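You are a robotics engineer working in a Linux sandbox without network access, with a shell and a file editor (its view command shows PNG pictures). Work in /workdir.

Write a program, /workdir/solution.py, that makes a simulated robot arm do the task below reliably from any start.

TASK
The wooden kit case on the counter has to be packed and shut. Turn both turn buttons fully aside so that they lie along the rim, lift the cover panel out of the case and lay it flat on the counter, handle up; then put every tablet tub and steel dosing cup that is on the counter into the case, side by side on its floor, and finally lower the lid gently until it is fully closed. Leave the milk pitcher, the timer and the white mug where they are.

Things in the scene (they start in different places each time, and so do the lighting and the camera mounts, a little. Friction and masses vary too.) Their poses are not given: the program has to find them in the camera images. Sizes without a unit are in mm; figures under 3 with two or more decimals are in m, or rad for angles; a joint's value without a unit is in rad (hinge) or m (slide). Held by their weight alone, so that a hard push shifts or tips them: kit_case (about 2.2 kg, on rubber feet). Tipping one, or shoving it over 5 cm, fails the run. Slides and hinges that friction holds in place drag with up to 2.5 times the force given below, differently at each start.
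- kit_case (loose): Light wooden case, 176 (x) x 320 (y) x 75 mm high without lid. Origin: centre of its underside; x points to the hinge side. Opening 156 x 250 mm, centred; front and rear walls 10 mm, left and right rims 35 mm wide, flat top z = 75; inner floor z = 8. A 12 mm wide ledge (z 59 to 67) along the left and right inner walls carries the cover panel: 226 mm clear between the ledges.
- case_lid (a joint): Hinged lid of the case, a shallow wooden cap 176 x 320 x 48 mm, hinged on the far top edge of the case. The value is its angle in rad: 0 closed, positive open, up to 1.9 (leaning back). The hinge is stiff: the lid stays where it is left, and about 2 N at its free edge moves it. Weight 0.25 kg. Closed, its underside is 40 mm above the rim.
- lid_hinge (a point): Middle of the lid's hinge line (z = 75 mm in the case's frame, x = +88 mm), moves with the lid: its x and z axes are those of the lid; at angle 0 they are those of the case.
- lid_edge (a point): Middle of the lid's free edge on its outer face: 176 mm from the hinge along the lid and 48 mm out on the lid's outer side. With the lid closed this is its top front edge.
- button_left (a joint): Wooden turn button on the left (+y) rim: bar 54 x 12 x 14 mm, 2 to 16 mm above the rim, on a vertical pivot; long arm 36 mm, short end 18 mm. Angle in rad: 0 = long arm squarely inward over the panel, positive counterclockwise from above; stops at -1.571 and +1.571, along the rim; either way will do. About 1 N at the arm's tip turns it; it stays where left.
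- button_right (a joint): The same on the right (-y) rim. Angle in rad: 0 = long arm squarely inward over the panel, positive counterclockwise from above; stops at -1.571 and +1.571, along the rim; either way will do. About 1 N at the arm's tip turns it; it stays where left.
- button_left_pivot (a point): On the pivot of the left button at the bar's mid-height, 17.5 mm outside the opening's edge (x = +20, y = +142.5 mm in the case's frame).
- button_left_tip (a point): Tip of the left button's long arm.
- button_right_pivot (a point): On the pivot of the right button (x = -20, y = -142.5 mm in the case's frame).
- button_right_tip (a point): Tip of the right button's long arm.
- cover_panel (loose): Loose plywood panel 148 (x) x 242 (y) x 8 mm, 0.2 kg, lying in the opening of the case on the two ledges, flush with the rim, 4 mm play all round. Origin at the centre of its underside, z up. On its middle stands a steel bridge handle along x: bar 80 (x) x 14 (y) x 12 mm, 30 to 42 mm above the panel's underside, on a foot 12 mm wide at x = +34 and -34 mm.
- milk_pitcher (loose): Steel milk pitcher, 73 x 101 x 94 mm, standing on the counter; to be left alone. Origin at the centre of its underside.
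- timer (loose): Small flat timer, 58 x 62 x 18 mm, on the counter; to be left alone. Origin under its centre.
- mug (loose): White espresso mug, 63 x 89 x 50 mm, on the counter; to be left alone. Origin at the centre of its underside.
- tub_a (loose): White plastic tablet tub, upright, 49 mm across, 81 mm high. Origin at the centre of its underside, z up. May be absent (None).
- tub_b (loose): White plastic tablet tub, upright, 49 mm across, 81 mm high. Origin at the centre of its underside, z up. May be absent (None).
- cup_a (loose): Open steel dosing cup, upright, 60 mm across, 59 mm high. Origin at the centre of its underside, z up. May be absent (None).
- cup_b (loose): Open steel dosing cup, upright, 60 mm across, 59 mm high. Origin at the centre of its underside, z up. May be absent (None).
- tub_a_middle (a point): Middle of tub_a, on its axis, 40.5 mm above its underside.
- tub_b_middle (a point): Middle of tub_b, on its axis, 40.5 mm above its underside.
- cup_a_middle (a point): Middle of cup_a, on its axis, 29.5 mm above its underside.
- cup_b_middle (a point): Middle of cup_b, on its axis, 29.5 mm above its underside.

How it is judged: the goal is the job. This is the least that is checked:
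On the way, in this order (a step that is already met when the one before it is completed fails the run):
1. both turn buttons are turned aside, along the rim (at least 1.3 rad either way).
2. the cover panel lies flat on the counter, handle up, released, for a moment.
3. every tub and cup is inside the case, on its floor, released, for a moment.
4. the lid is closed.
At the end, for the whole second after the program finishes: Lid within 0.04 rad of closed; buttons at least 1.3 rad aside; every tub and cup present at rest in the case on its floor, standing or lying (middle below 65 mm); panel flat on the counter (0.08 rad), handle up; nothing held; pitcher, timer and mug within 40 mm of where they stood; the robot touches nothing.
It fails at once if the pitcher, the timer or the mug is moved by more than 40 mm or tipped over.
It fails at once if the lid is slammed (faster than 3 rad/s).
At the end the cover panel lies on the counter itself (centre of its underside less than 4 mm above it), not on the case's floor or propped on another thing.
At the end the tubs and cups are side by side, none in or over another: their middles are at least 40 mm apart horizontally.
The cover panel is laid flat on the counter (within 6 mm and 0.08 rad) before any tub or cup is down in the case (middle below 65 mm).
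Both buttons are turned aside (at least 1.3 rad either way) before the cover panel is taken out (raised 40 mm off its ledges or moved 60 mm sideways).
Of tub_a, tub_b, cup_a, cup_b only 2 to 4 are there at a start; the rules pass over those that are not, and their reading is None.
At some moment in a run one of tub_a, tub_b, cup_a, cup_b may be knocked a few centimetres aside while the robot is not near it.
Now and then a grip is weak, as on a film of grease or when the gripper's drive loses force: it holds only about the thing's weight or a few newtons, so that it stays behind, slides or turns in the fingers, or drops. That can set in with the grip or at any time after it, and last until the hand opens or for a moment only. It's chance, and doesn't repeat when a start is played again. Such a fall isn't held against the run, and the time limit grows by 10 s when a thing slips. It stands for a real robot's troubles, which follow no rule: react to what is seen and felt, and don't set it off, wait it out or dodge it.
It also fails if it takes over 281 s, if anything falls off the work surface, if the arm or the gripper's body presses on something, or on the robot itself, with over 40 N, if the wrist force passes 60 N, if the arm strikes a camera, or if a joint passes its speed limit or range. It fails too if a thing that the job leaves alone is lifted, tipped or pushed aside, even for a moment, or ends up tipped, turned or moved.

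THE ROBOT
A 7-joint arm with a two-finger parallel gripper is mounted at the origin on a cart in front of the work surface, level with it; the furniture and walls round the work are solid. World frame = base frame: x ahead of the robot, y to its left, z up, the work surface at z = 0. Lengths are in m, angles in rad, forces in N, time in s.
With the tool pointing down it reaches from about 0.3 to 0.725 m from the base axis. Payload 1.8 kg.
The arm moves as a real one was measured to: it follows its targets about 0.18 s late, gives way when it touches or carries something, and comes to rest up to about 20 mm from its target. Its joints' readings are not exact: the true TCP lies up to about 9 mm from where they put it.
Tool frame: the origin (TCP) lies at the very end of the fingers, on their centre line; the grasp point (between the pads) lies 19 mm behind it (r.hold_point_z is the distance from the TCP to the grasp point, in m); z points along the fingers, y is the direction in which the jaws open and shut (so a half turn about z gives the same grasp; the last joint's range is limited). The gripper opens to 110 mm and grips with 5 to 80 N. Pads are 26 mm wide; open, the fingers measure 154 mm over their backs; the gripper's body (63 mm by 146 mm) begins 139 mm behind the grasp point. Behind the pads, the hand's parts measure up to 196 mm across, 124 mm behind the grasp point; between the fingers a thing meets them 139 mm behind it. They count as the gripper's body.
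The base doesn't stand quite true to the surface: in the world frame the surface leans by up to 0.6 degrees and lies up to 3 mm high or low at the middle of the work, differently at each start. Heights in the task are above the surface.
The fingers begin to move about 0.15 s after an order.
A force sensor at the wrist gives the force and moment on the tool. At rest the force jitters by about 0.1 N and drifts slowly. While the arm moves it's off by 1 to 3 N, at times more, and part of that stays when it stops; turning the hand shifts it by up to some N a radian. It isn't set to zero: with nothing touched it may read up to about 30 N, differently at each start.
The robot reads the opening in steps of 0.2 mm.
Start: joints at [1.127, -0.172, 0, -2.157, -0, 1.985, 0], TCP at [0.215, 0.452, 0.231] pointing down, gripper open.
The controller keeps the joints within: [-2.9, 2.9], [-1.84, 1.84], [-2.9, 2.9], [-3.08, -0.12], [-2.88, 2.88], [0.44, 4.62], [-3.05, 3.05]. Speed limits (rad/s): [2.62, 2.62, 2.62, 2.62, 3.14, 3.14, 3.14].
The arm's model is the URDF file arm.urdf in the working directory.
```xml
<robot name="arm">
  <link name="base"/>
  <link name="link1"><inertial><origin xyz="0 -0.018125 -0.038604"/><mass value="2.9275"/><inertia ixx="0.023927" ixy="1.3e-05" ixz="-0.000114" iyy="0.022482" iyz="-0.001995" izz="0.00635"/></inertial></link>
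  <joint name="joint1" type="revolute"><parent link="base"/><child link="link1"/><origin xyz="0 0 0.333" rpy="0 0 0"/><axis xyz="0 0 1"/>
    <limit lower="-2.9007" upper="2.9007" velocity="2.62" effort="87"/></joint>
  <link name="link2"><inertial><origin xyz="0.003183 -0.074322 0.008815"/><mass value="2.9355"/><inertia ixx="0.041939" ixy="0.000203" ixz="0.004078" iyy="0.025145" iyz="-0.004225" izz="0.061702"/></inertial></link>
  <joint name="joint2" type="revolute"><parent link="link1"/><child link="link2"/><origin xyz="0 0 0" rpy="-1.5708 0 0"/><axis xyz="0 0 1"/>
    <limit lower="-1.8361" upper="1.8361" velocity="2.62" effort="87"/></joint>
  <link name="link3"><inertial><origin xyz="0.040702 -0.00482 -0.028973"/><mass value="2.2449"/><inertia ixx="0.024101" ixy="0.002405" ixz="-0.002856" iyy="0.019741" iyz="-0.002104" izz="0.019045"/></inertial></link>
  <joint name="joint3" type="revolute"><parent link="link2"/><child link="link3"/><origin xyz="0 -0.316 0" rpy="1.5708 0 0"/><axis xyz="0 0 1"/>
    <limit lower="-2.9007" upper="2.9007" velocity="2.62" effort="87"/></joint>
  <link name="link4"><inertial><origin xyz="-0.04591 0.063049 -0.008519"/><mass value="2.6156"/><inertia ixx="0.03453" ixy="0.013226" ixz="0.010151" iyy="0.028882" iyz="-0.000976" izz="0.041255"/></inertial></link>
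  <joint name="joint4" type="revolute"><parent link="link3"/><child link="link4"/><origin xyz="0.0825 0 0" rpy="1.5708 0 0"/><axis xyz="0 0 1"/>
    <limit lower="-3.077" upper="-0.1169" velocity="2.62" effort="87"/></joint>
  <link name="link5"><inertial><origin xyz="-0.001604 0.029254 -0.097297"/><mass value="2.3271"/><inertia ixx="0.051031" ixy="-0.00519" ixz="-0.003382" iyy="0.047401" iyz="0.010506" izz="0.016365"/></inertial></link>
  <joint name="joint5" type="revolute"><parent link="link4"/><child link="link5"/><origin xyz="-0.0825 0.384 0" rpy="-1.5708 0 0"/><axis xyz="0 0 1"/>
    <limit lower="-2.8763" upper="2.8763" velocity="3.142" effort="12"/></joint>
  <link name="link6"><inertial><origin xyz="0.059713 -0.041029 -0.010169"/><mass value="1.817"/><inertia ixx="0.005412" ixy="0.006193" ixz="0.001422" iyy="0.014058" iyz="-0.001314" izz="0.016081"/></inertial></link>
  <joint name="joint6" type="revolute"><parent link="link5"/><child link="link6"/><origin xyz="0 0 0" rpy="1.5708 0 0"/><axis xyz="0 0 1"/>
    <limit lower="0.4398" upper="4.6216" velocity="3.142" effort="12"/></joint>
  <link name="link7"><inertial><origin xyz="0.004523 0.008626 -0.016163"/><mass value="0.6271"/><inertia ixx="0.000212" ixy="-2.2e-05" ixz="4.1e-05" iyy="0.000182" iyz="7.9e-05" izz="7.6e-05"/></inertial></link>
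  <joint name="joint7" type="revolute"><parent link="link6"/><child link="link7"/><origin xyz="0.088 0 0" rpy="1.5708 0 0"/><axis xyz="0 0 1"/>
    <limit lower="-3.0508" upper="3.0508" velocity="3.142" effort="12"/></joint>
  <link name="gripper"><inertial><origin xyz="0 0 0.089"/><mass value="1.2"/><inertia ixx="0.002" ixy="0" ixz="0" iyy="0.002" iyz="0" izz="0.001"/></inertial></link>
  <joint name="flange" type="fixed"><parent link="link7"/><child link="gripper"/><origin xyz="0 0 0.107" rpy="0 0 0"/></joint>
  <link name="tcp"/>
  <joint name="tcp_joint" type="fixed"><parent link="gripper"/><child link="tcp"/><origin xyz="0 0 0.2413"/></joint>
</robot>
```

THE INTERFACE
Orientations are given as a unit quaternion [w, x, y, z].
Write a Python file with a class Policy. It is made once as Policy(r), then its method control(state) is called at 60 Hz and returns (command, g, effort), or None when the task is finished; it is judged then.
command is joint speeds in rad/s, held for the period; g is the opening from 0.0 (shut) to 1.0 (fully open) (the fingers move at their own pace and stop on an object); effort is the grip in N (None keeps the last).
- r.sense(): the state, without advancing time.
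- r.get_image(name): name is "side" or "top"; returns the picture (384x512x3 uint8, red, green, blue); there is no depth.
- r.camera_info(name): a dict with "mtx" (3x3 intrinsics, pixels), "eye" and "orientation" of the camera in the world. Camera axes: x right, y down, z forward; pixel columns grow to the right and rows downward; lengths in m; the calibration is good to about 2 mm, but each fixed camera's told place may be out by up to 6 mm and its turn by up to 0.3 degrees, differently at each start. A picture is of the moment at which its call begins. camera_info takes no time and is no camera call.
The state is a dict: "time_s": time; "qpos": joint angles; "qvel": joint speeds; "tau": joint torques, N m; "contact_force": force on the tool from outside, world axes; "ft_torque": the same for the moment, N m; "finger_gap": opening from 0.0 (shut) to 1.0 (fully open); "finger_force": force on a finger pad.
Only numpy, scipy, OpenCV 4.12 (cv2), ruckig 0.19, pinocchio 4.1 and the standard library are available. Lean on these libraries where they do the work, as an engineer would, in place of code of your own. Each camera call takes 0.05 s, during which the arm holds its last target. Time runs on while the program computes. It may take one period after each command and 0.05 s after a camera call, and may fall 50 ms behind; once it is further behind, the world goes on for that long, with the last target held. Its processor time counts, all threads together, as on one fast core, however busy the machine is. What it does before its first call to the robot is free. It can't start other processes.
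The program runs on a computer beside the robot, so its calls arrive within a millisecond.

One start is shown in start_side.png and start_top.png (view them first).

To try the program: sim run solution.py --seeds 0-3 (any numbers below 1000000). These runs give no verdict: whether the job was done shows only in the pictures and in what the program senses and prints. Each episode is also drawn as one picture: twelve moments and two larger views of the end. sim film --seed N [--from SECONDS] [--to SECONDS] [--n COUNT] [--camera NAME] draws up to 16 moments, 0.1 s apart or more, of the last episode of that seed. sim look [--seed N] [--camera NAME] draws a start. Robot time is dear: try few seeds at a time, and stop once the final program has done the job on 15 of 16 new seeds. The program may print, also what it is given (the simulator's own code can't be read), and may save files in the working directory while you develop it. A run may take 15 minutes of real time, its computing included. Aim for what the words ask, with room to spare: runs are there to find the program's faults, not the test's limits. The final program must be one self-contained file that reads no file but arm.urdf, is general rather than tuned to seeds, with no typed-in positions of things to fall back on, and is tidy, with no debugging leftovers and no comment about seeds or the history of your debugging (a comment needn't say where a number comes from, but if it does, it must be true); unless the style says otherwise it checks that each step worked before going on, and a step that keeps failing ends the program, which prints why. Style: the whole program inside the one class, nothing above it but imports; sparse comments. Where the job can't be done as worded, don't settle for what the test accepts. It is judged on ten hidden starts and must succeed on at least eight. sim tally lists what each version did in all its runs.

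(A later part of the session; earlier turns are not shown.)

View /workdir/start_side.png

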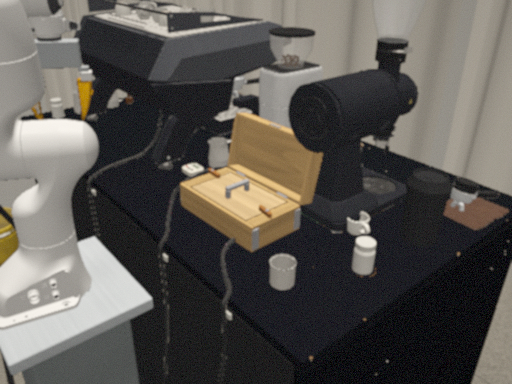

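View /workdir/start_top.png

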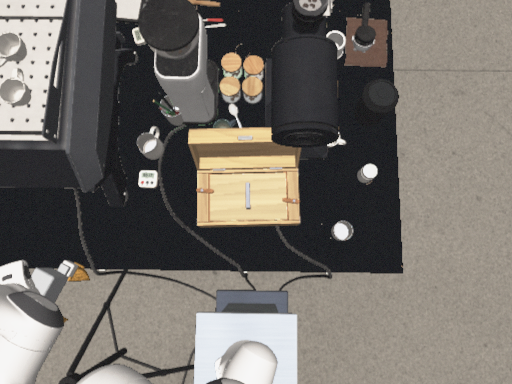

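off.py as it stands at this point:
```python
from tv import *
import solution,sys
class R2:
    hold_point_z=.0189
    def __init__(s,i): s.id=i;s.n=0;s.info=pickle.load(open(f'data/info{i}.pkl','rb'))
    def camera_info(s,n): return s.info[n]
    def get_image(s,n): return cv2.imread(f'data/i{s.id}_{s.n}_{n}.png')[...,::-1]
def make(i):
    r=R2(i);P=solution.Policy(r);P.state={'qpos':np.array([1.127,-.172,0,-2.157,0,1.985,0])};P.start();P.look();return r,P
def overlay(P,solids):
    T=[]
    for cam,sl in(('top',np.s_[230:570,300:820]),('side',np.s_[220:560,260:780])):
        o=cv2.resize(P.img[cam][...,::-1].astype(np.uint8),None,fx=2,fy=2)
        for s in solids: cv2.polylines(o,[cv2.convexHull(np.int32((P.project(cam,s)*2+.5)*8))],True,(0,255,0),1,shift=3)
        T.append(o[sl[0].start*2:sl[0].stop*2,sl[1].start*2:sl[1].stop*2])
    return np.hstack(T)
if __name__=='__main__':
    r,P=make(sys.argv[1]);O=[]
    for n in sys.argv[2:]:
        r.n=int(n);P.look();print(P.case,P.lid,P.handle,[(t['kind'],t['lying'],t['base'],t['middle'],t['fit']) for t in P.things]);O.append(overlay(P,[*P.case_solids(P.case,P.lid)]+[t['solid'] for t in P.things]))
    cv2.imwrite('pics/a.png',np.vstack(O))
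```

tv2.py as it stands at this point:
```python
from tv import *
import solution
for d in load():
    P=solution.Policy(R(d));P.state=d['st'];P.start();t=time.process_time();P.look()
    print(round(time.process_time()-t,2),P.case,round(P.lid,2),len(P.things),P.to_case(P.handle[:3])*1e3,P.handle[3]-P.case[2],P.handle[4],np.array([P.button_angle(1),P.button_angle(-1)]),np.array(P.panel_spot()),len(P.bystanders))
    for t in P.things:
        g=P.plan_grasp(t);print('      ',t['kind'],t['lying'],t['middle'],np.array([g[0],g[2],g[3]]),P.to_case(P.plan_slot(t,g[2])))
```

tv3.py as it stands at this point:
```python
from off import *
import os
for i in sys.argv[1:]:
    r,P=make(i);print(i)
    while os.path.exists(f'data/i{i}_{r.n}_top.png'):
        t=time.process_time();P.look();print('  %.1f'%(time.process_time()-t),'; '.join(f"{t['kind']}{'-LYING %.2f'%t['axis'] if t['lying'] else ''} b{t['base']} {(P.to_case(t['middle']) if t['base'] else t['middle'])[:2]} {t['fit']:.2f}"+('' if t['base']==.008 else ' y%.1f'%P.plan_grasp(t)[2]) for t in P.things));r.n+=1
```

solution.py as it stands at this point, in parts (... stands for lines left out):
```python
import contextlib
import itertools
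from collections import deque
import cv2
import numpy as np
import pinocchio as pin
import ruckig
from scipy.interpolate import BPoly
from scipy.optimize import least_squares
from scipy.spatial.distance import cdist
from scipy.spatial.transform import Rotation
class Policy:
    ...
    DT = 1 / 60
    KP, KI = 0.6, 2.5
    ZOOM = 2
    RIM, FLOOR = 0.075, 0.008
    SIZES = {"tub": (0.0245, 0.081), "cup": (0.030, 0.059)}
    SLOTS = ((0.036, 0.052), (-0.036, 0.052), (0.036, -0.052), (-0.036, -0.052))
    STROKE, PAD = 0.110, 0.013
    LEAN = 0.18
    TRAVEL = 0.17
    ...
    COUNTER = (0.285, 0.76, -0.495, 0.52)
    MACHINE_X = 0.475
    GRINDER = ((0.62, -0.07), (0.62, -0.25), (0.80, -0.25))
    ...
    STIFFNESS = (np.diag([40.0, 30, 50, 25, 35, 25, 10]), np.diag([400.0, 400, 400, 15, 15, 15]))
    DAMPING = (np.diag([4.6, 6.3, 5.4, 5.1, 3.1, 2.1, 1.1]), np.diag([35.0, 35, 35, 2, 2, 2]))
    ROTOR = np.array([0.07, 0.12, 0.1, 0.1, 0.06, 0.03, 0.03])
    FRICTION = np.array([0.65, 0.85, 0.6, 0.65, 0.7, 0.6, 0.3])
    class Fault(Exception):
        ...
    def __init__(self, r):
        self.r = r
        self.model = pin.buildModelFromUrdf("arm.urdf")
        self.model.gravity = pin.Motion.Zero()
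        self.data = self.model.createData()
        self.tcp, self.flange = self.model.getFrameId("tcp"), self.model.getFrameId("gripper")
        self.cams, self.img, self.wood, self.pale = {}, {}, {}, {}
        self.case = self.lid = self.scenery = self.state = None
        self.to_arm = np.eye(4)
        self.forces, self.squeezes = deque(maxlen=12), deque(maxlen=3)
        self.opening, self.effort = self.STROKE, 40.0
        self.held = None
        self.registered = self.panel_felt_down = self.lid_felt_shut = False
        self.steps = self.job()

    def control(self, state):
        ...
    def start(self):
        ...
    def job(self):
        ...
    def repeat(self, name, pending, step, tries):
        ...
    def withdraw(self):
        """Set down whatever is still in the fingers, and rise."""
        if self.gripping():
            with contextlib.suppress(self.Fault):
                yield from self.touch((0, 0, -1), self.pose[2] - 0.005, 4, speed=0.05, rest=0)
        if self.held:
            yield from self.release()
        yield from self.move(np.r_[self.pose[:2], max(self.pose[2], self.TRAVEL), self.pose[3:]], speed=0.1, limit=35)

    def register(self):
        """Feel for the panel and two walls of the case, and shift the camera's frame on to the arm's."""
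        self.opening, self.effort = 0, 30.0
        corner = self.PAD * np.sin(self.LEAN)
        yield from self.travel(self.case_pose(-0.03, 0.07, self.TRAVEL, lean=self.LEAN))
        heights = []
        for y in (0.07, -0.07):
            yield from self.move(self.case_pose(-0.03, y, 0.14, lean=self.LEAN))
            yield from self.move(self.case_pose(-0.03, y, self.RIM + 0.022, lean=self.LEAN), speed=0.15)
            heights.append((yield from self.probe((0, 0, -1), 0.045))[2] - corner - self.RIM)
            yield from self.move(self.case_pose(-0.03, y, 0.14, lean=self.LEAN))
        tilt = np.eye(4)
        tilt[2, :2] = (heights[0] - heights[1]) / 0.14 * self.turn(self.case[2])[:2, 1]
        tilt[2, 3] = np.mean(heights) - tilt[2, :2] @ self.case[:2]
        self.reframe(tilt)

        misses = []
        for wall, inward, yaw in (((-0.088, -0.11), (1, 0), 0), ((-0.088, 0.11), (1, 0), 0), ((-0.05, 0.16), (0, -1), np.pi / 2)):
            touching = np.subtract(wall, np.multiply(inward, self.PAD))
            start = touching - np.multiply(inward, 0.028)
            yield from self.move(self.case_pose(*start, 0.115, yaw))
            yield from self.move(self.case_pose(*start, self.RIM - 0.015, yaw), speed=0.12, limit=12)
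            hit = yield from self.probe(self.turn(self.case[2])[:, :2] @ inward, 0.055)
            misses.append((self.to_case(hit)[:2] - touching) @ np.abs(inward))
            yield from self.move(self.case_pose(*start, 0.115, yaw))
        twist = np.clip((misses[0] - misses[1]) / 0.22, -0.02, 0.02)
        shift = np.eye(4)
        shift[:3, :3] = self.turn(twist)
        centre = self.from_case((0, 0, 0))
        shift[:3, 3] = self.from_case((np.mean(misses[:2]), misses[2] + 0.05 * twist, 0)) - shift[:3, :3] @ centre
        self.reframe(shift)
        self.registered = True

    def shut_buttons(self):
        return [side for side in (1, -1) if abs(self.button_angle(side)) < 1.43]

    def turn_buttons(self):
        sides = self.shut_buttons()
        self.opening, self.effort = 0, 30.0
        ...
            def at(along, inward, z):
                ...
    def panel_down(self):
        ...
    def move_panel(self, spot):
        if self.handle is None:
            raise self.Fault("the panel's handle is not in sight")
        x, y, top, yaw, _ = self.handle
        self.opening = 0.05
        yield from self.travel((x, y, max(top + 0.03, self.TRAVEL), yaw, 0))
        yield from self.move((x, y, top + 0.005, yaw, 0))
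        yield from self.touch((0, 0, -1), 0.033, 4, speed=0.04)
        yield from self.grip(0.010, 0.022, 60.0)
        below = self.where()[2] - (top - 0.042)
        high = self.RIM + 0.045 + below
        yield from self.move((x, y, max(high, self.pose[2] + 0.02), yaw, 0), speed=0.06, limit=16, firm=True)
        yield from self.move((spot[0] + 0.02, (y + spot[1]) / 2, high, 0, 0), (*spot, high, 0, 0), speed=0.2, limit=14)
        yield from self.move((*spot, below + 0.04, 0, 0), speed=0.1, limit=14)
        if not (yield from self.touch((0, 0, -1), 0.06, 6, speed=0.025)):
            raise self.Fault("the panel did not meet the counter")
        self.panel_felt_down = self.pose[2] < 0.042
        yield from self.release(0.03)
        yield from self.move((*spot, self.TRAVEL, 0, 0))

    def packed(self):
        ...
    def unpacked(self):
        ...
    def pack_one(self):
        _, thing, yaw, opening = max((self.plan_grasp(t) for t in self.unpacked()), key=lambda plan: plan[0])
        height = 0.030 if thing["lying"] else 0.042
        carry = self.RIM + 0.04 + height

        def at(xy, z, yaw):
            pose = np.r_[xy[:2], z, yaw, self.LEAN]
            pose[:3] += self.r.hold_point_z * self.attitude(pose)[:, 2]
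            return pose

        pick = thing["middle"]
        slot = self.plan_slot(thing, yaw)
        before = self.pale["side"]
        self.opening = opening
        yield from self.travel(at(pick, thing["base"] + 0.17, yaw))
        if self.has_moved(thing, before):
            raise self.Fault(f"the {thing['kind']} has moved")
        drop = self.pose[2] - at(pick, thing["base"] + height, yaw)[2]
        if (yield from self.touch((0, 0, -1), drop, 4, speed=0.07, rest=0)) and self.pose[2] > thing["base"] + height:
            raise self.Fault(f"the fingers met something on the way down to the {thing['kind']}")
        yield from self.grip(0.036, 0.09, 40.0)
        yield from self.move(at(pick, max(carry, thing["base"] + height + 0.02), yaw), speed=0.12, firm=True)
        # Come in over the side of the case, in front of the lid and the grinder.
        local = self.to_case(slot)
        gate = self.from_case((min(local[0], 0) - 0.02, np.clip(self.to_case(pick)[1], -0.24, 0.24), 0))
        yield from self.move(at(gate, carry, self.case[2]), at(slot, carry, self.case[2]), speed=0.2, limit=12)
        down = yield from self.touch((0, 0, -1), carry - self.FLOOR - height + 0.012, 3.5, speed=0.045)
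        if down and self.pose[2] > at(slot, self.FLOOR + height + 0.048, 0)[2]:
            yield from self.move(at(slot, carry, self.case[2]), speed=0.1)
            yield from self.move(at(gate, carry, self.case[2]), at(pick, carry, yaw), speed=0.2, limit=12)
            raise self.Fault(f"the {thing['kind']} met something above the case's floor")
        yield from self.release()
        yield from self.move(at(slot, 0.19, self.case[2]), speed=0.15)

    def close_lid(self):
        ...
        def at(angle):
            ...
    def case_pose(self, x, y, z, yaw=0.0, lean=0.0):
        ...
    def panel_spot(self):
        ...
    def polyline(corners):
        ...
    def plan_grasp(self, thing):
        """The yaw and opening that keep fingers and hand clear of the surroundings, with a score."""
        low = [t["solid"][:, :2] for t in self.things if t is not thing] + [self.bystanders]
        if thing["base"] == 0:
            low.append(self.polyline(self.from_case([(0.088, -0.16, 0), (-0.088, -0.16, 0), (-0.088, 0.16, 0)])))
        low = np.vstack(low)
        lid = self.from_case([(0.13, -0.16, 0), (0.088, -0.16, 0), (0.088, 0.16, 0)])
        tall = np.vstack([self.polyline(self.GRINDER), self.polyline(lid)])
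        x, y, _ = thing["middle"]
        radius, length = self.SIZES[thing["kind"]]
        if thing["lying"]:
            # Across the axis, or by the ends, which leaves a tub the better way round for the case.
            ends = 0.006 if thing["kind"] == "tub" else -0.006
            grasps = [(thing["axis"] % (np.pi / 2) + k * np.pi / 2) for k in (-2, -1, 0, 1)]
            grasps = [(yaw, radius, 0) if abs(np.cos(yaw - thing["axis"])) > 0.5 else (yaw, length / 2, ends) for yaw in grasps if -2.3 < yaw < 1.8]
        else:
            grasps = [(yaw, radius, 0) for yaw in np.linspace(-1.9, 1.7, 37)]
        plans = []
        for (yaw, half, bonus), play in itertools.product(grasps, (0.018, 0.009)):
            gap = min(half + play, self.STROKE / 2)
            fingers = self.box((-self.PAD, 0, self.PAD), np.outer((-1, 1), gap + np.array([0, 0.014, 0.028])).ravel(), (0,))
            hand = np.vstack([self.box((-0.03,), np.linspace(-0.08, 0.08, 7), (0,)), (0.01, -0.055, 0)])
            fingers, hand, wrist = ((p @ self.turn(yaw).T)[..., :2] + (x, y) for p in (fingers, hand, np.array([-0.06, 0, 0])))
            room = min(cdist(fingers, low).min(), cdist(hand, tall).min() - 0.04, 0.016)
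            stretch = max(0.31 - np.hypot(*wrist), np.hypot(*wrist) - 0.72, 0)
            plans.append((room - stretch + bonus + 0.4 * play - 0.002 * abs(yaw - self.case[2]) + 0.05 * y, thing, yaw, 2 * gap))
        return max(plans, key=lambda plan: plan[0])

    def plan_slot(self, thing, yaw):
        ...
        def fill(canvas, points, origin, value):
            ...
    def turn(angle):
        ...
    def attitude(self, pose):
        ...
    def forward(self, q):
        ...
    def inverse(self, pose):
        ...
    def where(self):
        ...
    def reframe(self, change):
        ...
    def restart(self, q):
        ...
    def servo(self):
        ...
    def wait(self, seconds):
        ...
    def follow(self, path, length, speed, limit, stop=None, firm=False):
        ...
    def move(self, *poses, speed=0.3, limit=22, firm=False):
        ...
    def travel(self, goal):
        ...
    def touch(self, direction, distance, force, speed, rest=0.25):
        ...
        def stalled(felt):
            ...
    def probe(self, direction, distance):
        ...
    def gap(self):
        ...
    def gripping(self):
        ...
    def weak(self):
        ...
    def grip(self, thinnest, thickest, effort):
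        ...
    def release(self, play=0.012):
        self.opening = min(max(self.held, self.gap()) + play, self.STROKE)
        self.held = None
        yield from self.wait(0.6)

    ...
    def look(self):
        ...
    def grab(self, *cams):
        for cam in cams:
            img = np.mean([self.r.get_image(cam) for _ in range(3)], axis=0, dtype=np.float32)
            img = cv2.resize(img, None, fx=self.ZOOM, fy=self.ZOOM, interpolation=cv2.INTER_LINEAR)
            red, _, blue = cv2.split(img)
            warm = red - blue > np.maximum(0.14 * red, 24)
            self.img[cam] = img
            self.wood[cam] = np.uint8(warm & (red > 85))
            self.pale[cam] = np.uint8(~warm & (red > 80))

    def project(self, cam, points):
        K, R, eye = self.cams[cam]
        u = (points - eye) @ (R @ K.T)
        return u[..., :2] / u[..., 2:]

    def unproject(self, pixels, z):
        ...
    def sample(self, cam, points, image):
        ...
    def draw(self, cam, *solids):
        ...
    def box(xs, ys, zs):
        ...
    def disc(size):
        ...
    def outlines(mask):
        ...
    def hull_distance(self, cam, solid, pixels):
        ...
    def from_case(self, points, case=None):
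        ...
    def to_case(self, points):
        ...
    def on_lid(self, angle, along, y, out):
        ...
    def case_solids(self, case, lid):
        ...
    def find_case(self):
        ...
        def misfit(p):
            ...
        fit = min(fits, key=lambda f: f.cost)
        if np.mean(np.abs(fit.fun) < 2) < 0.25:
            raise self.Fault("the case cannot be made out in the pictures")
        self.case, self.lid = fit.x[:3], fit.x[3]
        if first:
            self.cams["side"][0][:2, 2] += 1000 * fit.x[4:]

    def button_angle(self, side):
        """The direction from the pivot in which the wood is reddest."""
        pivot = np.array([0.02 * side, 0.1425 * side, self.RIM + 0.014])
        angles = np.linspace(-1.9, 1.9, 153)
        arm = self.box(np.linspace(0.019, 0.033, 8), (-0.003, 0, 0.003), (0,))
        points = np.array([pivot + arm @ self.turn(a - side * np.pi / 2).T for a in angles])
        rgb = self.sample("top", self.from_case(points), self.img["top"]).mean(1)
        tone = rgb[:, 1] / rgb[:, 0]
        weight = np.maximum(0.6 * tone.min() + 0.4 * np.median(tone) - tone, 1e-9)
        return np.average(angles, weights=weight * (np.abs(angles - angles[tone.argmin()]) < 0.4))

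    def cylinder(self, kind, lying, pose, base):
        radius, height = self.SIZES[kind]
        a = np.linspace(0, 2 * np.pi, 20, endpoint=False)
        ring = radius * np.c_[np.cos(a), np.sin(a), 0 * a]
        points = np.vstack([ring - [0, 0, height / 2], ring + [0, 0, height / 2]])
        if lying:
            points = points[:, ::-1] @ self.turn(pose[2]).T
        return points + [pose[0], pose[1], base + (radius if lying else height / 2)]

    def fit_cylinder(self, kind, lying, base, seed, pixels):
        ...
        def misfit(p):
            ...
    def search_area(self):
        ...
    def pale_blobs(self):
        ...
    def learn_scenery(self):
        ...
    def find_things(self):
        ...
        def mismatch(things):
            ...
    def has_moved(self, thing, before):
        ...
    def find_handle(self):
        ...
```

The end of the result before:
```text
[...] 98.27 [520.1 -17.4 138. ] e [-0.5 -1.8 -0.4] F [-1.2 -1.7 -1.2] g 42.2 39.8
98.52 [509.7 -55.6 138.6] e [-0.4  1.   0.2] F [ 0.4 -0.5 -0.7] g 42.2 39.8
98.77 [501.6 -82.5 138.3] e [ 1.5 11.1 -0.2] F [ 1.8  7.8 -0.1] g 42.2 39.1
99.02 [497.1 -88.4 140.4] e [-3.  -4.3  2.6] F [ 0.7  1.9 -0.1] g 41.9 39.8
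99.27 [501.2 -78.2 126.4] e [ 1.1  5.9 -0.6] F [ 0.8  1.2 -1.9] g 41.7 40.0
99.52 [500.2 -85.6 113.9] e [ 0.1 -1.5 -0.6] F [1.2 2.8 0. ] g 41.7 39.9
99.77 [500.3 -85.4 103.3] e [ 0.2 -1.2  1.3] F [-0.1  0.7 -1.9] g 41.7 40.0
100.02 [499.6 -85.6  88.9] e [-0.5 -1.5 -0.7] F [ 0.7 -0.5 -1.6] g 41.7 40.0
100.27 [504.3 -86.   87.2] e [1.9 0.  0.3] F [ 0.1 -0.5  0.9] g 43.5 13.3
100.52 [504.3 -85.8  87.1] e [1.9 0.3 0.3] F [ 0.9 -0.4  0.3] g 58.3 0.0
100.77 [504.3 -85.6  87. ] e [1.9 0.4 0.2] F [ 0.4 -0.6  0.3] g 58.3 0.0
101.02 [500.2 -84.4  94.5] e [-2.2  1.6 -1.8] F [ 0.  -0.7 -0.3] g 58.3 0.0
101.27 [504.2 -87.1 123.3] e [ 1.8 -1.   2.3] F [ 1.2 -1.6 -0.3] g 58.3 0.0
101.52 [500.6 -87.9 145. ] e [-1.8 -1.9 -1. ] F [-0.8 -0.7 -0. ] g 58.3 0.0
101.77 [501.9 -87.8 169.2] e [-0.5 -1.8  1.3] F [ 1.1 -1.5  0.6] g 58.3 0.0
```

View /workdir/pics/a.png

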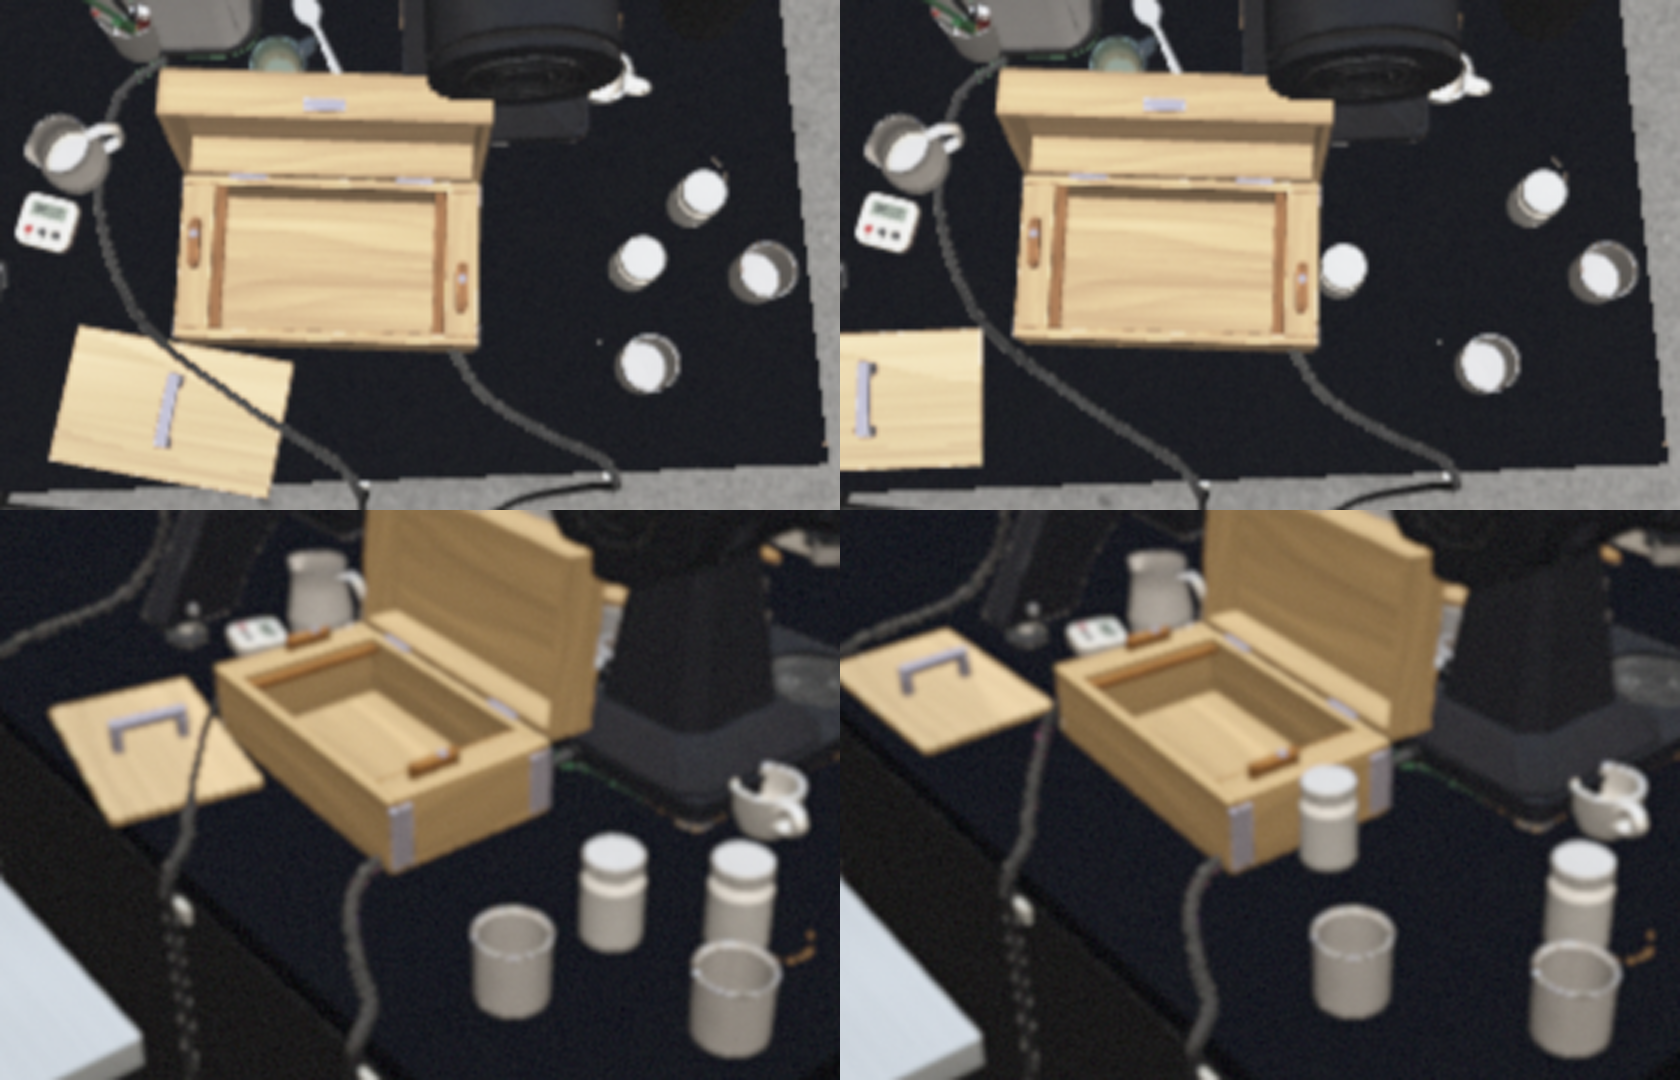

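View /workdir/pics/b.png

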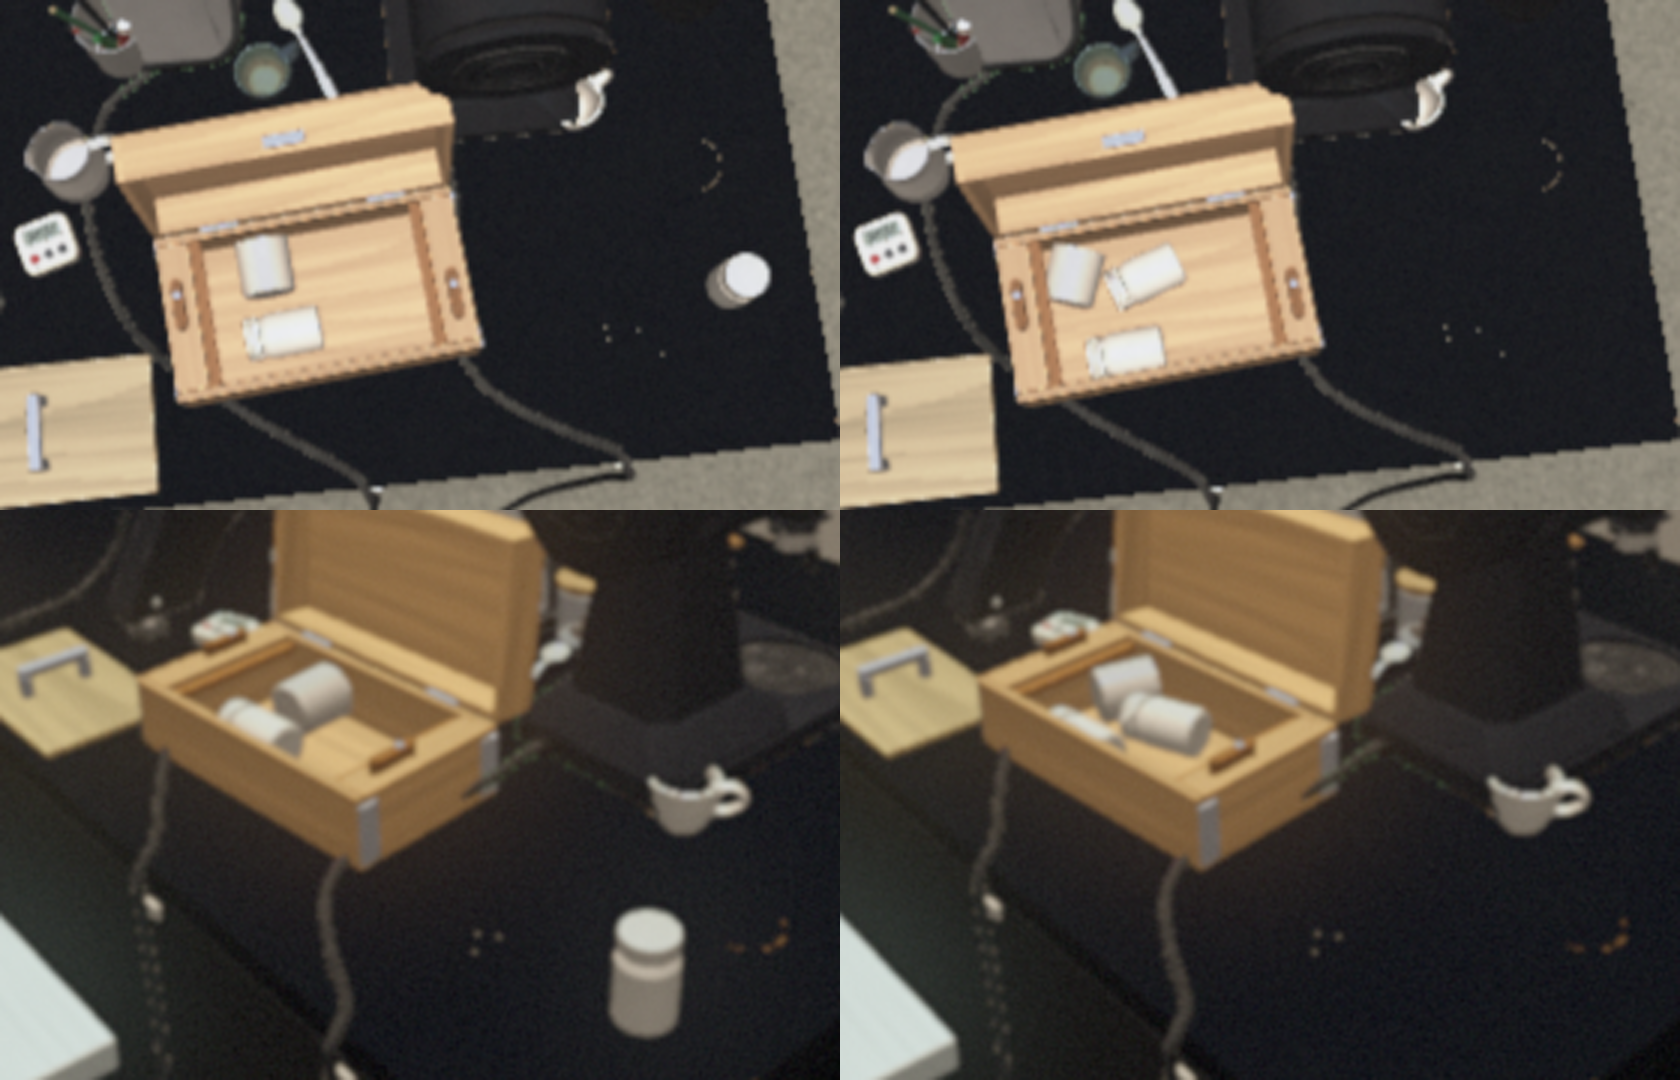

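```bash
cd /workdir; cat > st.py <<'E'
from off import *
import solution
o=[]
for d in load():
    P=solution.Policy(R(d));P.state=d['st'];P.start();P.look()
    im=P.img['top'];w=im[...,0]-im[...,2]
    m=P.draw('top',P.from_case(P.box((-.07,.07),(.02,.1),(.075,))))>0
    m2=P.draw('top',P.from_case(P.box((-.086,-.08),(-.1,.1),(.075,))))>0
    t=cv2.erode(P.draw('top',*[t['solid'] for t in P.things]),np.ones((5,5)))>0
    print(np.percentile(w[m],1).round(),np.percentile(w[m2],1).round(),np.percentile(w[t],[50,99]).round(),np.percentile(im[...,0][t],[1,5]).round())
E
OMP_NUM_THREADS=1 python3 st.py
```

```text
64.0 77.0 [ 8. 11.] [121. 129.]
58.0 64.0 [ 1. 12.] [102. 110.]
52.0 71.0 [ 4. 16.] [111. 116.]
67.0 62.0 [4. 8.] [104. 113.]
40.0 67.0 [ 5. 14.] [112. 135.]
49.0 53.0 [-2. 16.] [91. 96.]
55.0 66.0 [3. 9.] [ 98. 104.]
61.0 65.0 [1. 4.] [109. 114.]
50.0 64.0 [-2. 22.] [107. 113.]
51.0 73.0 [1. 7.] [101. 109.]
61.0 67.0 [ 6. 11.] [108. 113.]
60.0 67.0 [ 5. 12.] [122. 128.]
61.0 64.0 [4. 6.] [92. 95.]
57.0 72.0 [2. 6.] [105. 110.]
53.0 75.0 [ 6. 14.] [105. 111.]
63.0 62.0 [0. 8.] [107. 112.]
56.0 68.0 [1. 8.] [ 98. 102.]
53.0 65.0 [-1. 20.] [104. 108.]
52.0 67.0 [ 2. 11.] [94. 96.]
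61.0 77.0 [ 9. 13.] [109. 118.]
59.0 77.0 [ 9. 13.] [109. 113.]
60.0 84.0 [16. 24.] [124. 133.]
46.0 64.0 [3. 6.] [94. 97.]
43.0 58.0 [-0. 14.] [112. 120.]
```

```bash
cd /workdir; python3 - <<'E'
s=open('solution.py').read()
def rep(a,b):
    global s
    assert s.count(a)==1,a
    s=s.replace(a,b)
def between(a,b,new):
    global s
    i=s.index(a);j=s.index(b,i);s=s[:i]+new+s[j:]
rep("warm = red - blue > np.maximum(0.14 * red, 24)","warm = red - blue > 30")
rep("~warm & (red > 80)","~warm & (red > 76)")
between("        misses = []","    def shut_buttons",'''        miss = np.zeros(3)
        for wall, inward, yaw in (((-0.088, 0, 0), (1, 0, 0), 0), ((-0.05, 0.16, 0), (0, -1, 0), np.pi / 2)):
            touching = np.subtract(wall, np.multiply(inward, self.PAD))
            x, y, _ = touching - np.multiply(inward, 0.03)
            yield from self.move(self.case_pose(x, y, 0.125, yaw))
            yield from self.move(self.case_pose(x, y, self.RIM - 0.015, yaw), speed=0.12, limit=12)
            hit = yield from self.probe(self.turn(self.case[2]) @ inward, 0.06)
            miss += (self.to_case(hit) - touching) * np.abs(inward)
            yield from self.move(self.case_pose(x, y, 0.125, yaw))
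        shift = np.eye(4)
        shift[:3, 3] = self.turn(self.case[2]) @ miss
        self.reframe(shift)
        self.registered = True

''')
rep("yield from self.move((spot[0] + 0.02, (y + spot[1]) / 2, high, 0, 0), (*spot, high, 0, 0), speed=0.2, limit=14)","yield from self.move((*spot, high, 0, 0), speed=0.2, limit=14)")
between("        down = yield from self.touch((0, 0, -1), carry","        yield from self.release()\n        yield from self.move(at(slot, 0.19","        yield from self.touch((0, 0, -1), carry - self.FLOOR - height + 0.012, 3.5, speed=0.045)\n")
rep('''            raise self.Fault(f"the fingers met''','''            self.bad_grasps.append((pick, yaw))
            raise self.Fault(f"the fingers met''')
rep("        self.held = None\n        self.registered","        self.held, self.bad_grasps = None, []\n        self.registered")
rep('''            low.append(self.polyline(self.from_case([(0.088, -0.16, 0), (-0.088, -0.16, 0), (-0.088, 0.16, 0)])))''','''            low.append(self.from_case(self.box(np.linspace(-0.088, 0.088, 30), np.linspace(-0.16, 0.16, 54), (0,)))[:, :2])''')
rep("self.box((-self.PAD, 0, self.PAD), np.outer","self.box((-self.PAD - 0.006, 0, self.PAD), np.outer")
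rep("room = min(cdist(fingers, low).min(), cdist(hand, tall).min() - 0.04, 0.016)","""clear = cdist(fingers, low).min(1)
            room = min(clear.min() - 0.002 * (clear < 0.005).sum(), cdist(hand, tall).min() - 0.04, 0.016)
            tried = sum(np.linalg.norm(p - thing["middle"]) < 0.02 and abs(np.sin(a - yaw)) < 0.3 for p, a in self.bad_grasps)""")
rep("            plans.append((room - stretch + bonus + 0.4 * play - 0.002 * abs(yaw - self.case[2]) + 0.05 * y, thing, yaw, 2 * gap))",
"""            score = room - stretch - 0.02 * tried + bonus + 0.4 * play - 0.002 * abs(yaw - self.case[2]) + 0.05 * y
            plans.append((score, thing, yaw, 2 * gap))""")
open('solution.py','w').write(s)
E
OMP_NUM_THREADS=1 python3 tv3.py 78133 26691 65476 54794 37219| cut -c1-220; OMP_NUM_THREADS=1 python3 tv2.py | grep -c -E 'False';  OMP_NUM_THREADS=1 python3 tv2.py | grep -v '^  '|cut -c1-130
```

```text
78133
  0.4 cup b0.0 [ 0.47 -0.4 ] 0.93 y0.2; cup b0.0 [ 0.392 -0.303] 0.98 y-0.1; tub b0.0 [ 0.57 -0.37] 1.00 y-0.1; tub b0.0 [ 0.501 -0.299] 1.00 y-0.9
  0.4 cup b0.0 [ 0.47 -0.4 ] 0.93 y0.2; cup b0.0 [ 0.392 -0.303] 0.98 y-0.1; tub b0.0 [ 0.57 -0.37] 1.00 y-0.1; tub b0.0 [ 0.501 -0.298] 1.00 y-0.9
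  0.4 cup b0.0 [ 0.486 -0.438] 0.91 y-0.1; cup b0.0 [ 0.392 -0.303] 0.98 y-0.1; tub b0.0 [ 0.57 -0.37] 1.00 y-0.1; tub b0.0 [ 0.501 -0.298] 1.00 y-0.1
  0.4 cup b0.0 [ 0.486 -0.438] 0.92 y-0.1; cup b0.0 [ 0.392 -0.303] 0.98 y-0.1; tub b0.0 [ 0.57 -0.37] 1.00 y-0.1; tub b0.0 [ 0.501 -0.298] 1.00 y-0.1
  0.4 cup b0.0 [ 0.486 -0.438] 0.92 y-0.1; cup b0.0 [ 0.392 -0.303] 0.98 y-0.1; tub b0.0 [ 0.498 -0.151] 0.90 y1.4; tub b0.0 [ 0.57 -0.37] 1.00 y-0.1
  0.4 cup b0.0 [ 0.487 -0.438] 0.96 y-0.1; cup b0.0 [ 0.392 -0.303] 0.98 y-0.1; tub b0.0 [ 0.498 -0.151] 0.90 y1.4; tub b0.0 [ 0.57 -0.37] 1.00 y-0.1
  0.4 cup b0.0 [ 0.486 -0.438] 0.91 y-0.1; cup b0.0 [ 0.392 -0.303] 0.98 y-0.1; tub b0.0 [ 0.498 -0.151] 0.90 y1.4; tub b0.0 [ 0.57 -0.37] 1.00 y-0.1
  0.4 cup b0.0 [ 0.486 -0.438] 0.91 y-0.1; cup b0.0 [ 0.392 -0.303] 0.98 y-0.1; tub b0.0 [ 0.498 -0.151] 0.90 y1.4; tub b0.0 [ 0.57 -0.37] 1.00 y-0.1
  0.4 cup b0.0 [ 0.487 -0.438] 0.91 y-0.1; cup b0.0 [ 0.392 -0.303] 0.98 y-0.1; tub b0.0 [ 0.498 -0.151] 0.90 y1.4; tub b0.0 [ 0.57 -0.37] 1.00 y-0.1
  0.4 cup b0.0 [ 0.486 -0.438] 0.92 y-0.1; cup b0.0 [ 0.392 -0.303] 0.98 y-0.1; tub b0.0 [ 0.498 -0.151] 0.90 y1.4; tub b0.0 [ 0.57 -0.37] 1.00 y-0.1
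  0.4 cup b0.0 [ 0.486 -0.438] 0.91 y-0.1; cup b0.0 [ 0.392 -0.303] 0.98 y-0.1; tub b0.0 [ 0.498 -0.151] 0.90 y1.4; tub b0.0 [ 0.57 -0.37] 0.96 y-0.1
  0.4 cup b0.0 [ 0.486 -0.438] 0.91 y-0.1; cup b0.0 [ 0.392 -0.303] 0.98 y-0.1; tub b0.0 [ 0.498 -0.151] 0.90 y1.4; tub b0.0 [ 0.57 -0.37] 0.98 y-0.1
  0.4 cup b0.0 [ 0.486 -0.438] 0.91 y-0.1; cup b0.0 [ 0.392 -0.303] 0.98 y-0.1; tub b0.0 [ 0.498 -0.151] 0.90 y1.4; tub b0.0 [ 0.57 -0.37] 1.00 y-0.1
26691
  0.3 cup b0.0 [ 0.393 -0.316] 0.95 y0.1; tub b0.0 [ 0.458 -0.408] 1.00 y0.0; tub b0.0 [ 0.579 -0.395] 1.00 y0.1
  0.3 cup b0.0 [ 0.399 -0.244] 0.93 y0.1; tub b0.0 [ 0.458 -0.408] 1.00 y0.1; tub b0.0 [ 0.579 -0.395] 1.00 y0.1
  0.3 cup b0.0 [ 0.399 -0.244] 0.93 y0.1; tub b0.0 [ 0.458 -0.408] 1.00 y0.1; tub b0.0 [ 0.579 -0.395] 1.00 y0.1
  0.3 cup b0.0 [ 0.399 -0.244] 0.92 y0.1; tub b0.0 [ 0.458 -0.408] 1.00 y0.1; tub b0.0 [ 0.579 -0.395] 1.00 y0.1
  0.3 cup-LYING -1.09 b0.0 [ 0.47  -0.302] 1.00 y-1.1; tub b0.0 [ 0.458 -0.408] 1.00 y0.5; tub b0.0 [ 0.579 -0.395] 1.00 y0.1
  0.4 cup-LYING -0.07 b0.008 [0.043 0.051] 0.67; tub b0.0 [ 0.458 -0.408] 1.00 y0.1; tub b0.0 [ 0.579 -0.395] 1.00 y0.1
  0.3 cup-LYING -0.02 b0.008 [0.043 0.051] 0.67; tub b0.0 [ 0.458 -0.408] 1.00 y0.1; tub-LYING -1.53 b0.0 [ 0.473 -0.218] 0.95 y0.0
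  0.3 cup-LYING 0.06 b0.008 [0.043 0.053] 0.67; tub b0.0 [ 0.458 -0.408] 1.00 y0.1; tub-LYING 1.69 b0.008 [-0.033  0.044] 0.76
  0.3 cup-LYING -0.49 b0.008 [0.039 0.087] 0.63; tub-LYING -1.26 b0.008 [0.026 0.011] 0.85; tub-LYING 1.57 b0.008 [-0.052  0.045] 0.56
65476
  0.3 cup b0.0 [ 0.531 -0.311] 0.95 y-0.2; tub b0.0 [ 0.572 -0.39 ] 1.00 y-0.4
  0.3 cup b0.0 [ 0.531 -0.311] 0.95 y-0.6; tub b0.0 [ 0.521 -0.415] 1.00 y0.5
  0.3 cup b0.0 [ 0.531 -0.311] 0.95 y-0.6; tub b0.0 [ 0.521 -0.415] 0.98 y0.5
  0.3 cup b0.0 [ 0.531 -0.311] 0.95 y-0.6; tub b0.0 [ 0.521 -0.416] 1.00 y0.5
  0.3 cup-LYING -1.78 b0.0 [ 0.485 -0.33 ] 1.00 y1.4; tub b0.0 [ 0.521 -0.416] 0.98 y-0.5
  0.3 cup-LYING -0.09 b0.008 [0.032 0.051] 1.00; tub b0.0 [ 0.521 -0.416] 0.98 y-0.1
  0.3 cup-LYING -0.09 b0.008 [0.032 0.051] 1.00; tub b0.0 [ 0.454 -0.156] 1.00 y1.3
  0.3 cup-LYING -0.09 b0.008 [0.033 0.051] 0.98; tub b0.008 [-0.04   0.051] 0.98
54794
  0.3 cup b0.0 [ 0.588 -0.371] 0.81 y0.0; tub b0.0 [ 0.515 -0.299] 0.91 y0.0; tub b0.0 [ 0.412 -0.317] 0.96 y0.0
  0.3 cup b0.0 [ 0.588 -0.371] 0.69 y0.0; tub b0.0 [ 0.427 -0.252] 0.83 y0.0; tub b0.0 [ 0.515 -0.299] 0.87 y0.0
  0.3 cup b0.0 [ 0.588 -0.371] 0.77 y0.0; tub b0.0 [ 0.427 -0.252] 0.85 y0.0; tub b0.0 [ 0.515 -0.299] 0.91 y0.0
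  0.3 cup b0.0 [ 0.588 -0.371] 0.79 y0.0; tub b0.0 [ 0.427 -0.253] 0.83 y0.0; tub b0.0 [ 0.515 -0.299] 0.91 y0.0
  0.3 cup b0.0 [ 0.588 -0.371] 0.82 y0.0; tub b0.0 [ 0.515 -0.298] 0.92 y0.0; tub b0.008 [ 0.005 -0.089] 0.98
  0.3 cup b0.0 [ 0.588 -0.371] 0.82 y0.0; tub b0.008 [ 0.005 -0.089] 0.98; tub b0.008 [0.036 0.05 ] 0.98
  0.3 cup-LYING 1.28 b0.0 [ 0.43 -0.28] 1.00 y1.3; tub b0.008 [ 0.004 -0.089] 0.98; tub b0.008 [0.036 0.05 ] 0.98
  0.3 cup-LYING -0.04 b0.008 [-0.037  0.05 ] 0.88; tub b0.008 [ 0.004 -0.089] 0.98; tub b0.008 [0.036 0.05 ] 1.00
37219
  0.3 cup b0.0 [ 0.527 -0.302] 0.90 y0.0; tub b0.0 [ 0.466 -0.393] 0.96 y0.0
  0.3 cup b0.0 [ 0.489 -0.244] 0.90 y0.0; tub b0.0 [ 0.466 -0.392] 1.00 y0.0
  0.3 cup b0.0 [ 0.488 -0.244] 0.92 y0.0; tub b0.0 [ 0.466 -0.392] 1.00 y0.0
  0.3 cup b0.008 [0.038 0.052] 0.84; tub b0.0 [ 0.466 -0.392] 1.00 y0.0
  0.3 cup b0.008 [0.039 0.052] 0.78; tub b0.008 [-0.034  0.051] 0.96
  0.2 
70
0.77 [ 0.508 -0.002 -0.148] 1.77 4 [ -0.769   1.616 110.   ] 0.000261962537594862 0.0 [0.25  0.233] [0.375 0.369] 74
0.69 [ 0.519  0.019 -0.126] 1.83 3 [ -1.344   0.363 108.   ] -0.003384984926756429 0.0 [-0.008  0.298] [0.37  0.369] 76
0.58 [ 0.48   0.034 -0.026] 1.79 2 [ -0.921  -0.022 110.   ] -0.004710428106737764 0.0 [-0.079  0.17 ] [0.37  0.372] 184
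0.65 [ 0.471 -0.008  0.025] 1.78 3 [ -2.957  -0.016 108.   ] -0.00260051131738542 0.0 [-0.332  0.007] [0.37  0.359] 139
0.77 [ 0.486  0.001 -0.122] 1.71 4 [ -0.549   1.969 106.   ] 0.005000331542546296 0.0 [0.037 0.095] [0.375 0.37 ] 88
0.77 [ 0.515  0.035 -0.07 ] 1.65 4 [ -3.082  -0.357 108.   ] 0.007536432497381576 0.0 [0.191 0.156] [0.375 0.366] 66
0.57 [ 0.502  0.041 -0.08 ] 1.8 2 [ -3.242   0.672 108.   ] 0.0008553907346927209 0.0 [-0.1   -0.046] [0.375 0.368] 117
0.66 [ 0.497  0.004 -0.035] 1.8 3 [  0.424  -0.001 110.   ] 0.005318959921640706 0.0 [-0.228 -0.273] [0.375 0.372] 134
0.6 [0.485 0.045 0.089] 1.68 3 [  0.171   0.43  108.   ] 0.0029837988116175607 0.0 [-0.057 -0.127] [0.37  0.357] 138
0.65 [0.525 0.002 0.082] 1.66 3 [ -1.861   1.819 110.   ] 0.0037044860315186695 0.0 [-0.109  0.071] [0.375 0.369] 114
0.66 [ 0.465  0.014 -0.138] 1.83 3 [ -2.286   1.709 108.   ] 0.0006184308603064403 0.0 [0.016 0.002] [0.38  0.374] 183
0.52 [ 0.522 -0.004 -0.104] 1.76 2 [ -0.158  -0.454 114.   ] -0.004318252650019103 0.0 [0.344 0.176] [0.375 0.374] 48
1.04 [ 0.483  0.05  -0.101] 1.8 4 [ -4.172  -0.96  108.   ] 0.005513264014124289 0.0 [ 0.056 -0.165] [0.375 0.368] 104
0.87 [ 0.526  0.043 -0.069] 1.85 4 [ -1.826   0.995 112.   ] -0.002188704117344495 0.0 [ 0.307 -0.13 ] [0.38  0.373] 62
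0.71 [0.512 0.012 0.114] 1.75 4 [ -0.874   0.235 108.   ] -0.002433981600691054 0.0 [0.019 0.174] [0.37  0.366] 92
0.57 [ 0.509  0.039 -0.139] 1.73 2 [ -2.759  -1.231 110.   ] 0.006078225177244961 0.0 [0.209 0.28 ] [0.37  0.369] 130
0.7 [ 0.497  0.006 -0.047] 1.65 4 [ -2.412  -1.006 108.   ] -0.0007931758544605233 0.0 [ 0.074 -0.089] [0.37 0.36] 139
0.48 [ 0.51  -0.007 -0.044] 1.8 2 [ -0.131   0.109 106.   ] 0.0020367865329931 0.0 [-0.361 -0.13 ] [0.37  0.372] 82
0.44 [ 0.493  0.051 -0.13 ] 1.71 2 [ -1.506   0.817 108.   ] 0.011282797828215133 0.0 [0.202 0.309] [0.375 0.376] 127
0.51 [ 0.491  0.035 -0.127] 1.73 2 [ -1.484   0.444 106.   ] 0.010565562362343961 0.0 [-0.311 -0.029] [0.37 0.37] 115
0.52 [0.48  0.007 0.012] 1.79 2 [ -1.587  -0.496 108.   ] -0.001922717743343164 0.0 [-0.045  0.118] [0.375 0.358] 161
0.46 [ 0.508  0.02  -0.116] 1.79 2 [ -2.102   1.762 108.   ] -0.005466515938201924 0.0 [-0.05   0.022] [0.375 0.364] 65
0.52 [ 0.519  0.027 -0.115] 1.86 2 [  0.183   1.83  110.   ] -0.01078724260195163 0.0 [ 0.131 -0.112] [0.375 0.376] 173
0.73 [ 0.486 -0.01   0.045] 1.66 4 [ -1.297   0.87  112.   ] -0.016693261126918033 0.0 [-0.026  0.122] [0.37  0.359] 138
```

```bash
cd /workdir; python3 - <<'E'
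s=open('solution.py').read()
def rep(a,b):
    global s
    assert s.count(a)==1,a
    s=s.replace(a,b)
def between(a,b,new):
    global s
    i=s.index(a);j=s.index(b,i);s=s[:i]+new+s[j:]
between("            warm = red - blue > 30","    def project",'''            self.img[cam] = img
            self.wood[cam] = np.uint8((red - blue > np.maximum(0.14 * red, 24)) & (red > 85))
            self.pale[cam] = np.uint8((red - blue < 30) & (red > 80))

''')
between("    def button_angle","    def cylinder",'''    def button_angle(self, side):
        """The direction of the reddest bar that passes by the button's pivot."""
        pivot = np.array([0.02 * side, 0.1425 * side, self.RIM + 0.014])
        bar = self.box((-0.015, -0.012, -0.009, *np.linspace(0.012, 0.033, 8)), (-0.0045, 0, 0.0045), (0,))
        bars = bar + self.box((0,), np.linspace(-0.004, 0.004, 9), (0,))[:, None]
        angles = np.linspace(-1.9, 1.9, 153)
        points = np.vstack([pivot + bars @ self.turn(a - side * np.pi / 2).T for a in angles])
        rgb = self.sample("top", self.from_case(points), self.img["top"])
        tone = np.clip(rgb[..., 1] / rgb[..., 0], 0.7, 0.9).mean(1).reshape(len(angles), -1).min(1)
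        weight = np.maximum(0.7 * tone.min() + 0.3 * np.median(tone) - tone, 1e-9)
        return np.average(angles, weights=weight * (np.abs(angles - angles[tone.argmin()]) < 0.4))

''')
open('solution.py','w').write(s)
E
cat > tv4.py <<'E'
from off import *
import os
for f in sorted(glob.glob('data/info*.pkl')):
    i=f[9:14];r,P=make(i);o=[]
    while os.path.exists(f'data/i{i}_{r.n}_top.png') and r.n<8:
        P.grab('top','side');P.find_case();r.n+=1
        if P.lid>1:o.append('%.2f %.2f'%(P.button_angle(1),P.button_angle(-1)))
    print(i,' | '.join(o))
E
OMP_NUM_THREADS=1 python3 tv4.py
```

```text
22657 0.02 0.25 | -1.59 1.54 | -1.59 1.55 | -1.59 1.55 | -1.59 1.55 | -1.58 1.55
26691 -0.03 -0.16 | -1.57 1.56 | -1.57 1.57 | -1.57 1.57 | -1.57 1.57 | -1.57 1.56 | -1.56 1.56 | -1.57 1.56
27418 0.25 0.20 | -1.58 1.56 | -1.58 1.56 | -1.58 1.56 | -1.57 1.56 | -1.58 1.56 | -1.57 1.56
37219 -0.08 0.13 | -1.56 1.56 | -1.57 1.56 | -1.57 1.56 | -1.56 1.56
54794 -0.19 -0.30 | -1.57 1.56 | -1.56 1.56 | -1.56 1.56 | -1.56 1.56 | -1.57 1.56 | -1.57 1.56 | -1.57 1.56
60695 0.08 0.02 | -1.58 1.56 | -1.57 1.56 | -1.57 1.56 | -1.58 1.56 | -1.57 1.56 | -1.58 1.56 | -1.57 1.56
65476 -0.04 -0.12 | -1.56 1.55 | -1.57 1.56 | -1.57 1.56 | -1.57 1.57 | -1.57 1.56 | -1.56 1.52 | -1.57 1.51
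78133 0.27 0.10 | -1.56 1.57 | -1.57 1.57 | -1.57 1.58 | -1.56 1.58 | -1.56 1.45 | -1.56 1.45 | -1.57 1.45
98771 -0.23 -0.05 | -1.55 1.58 | -1.55 1.58 | -1.55 1.58 | -1.55 1.58 | -1.55 1.58
```

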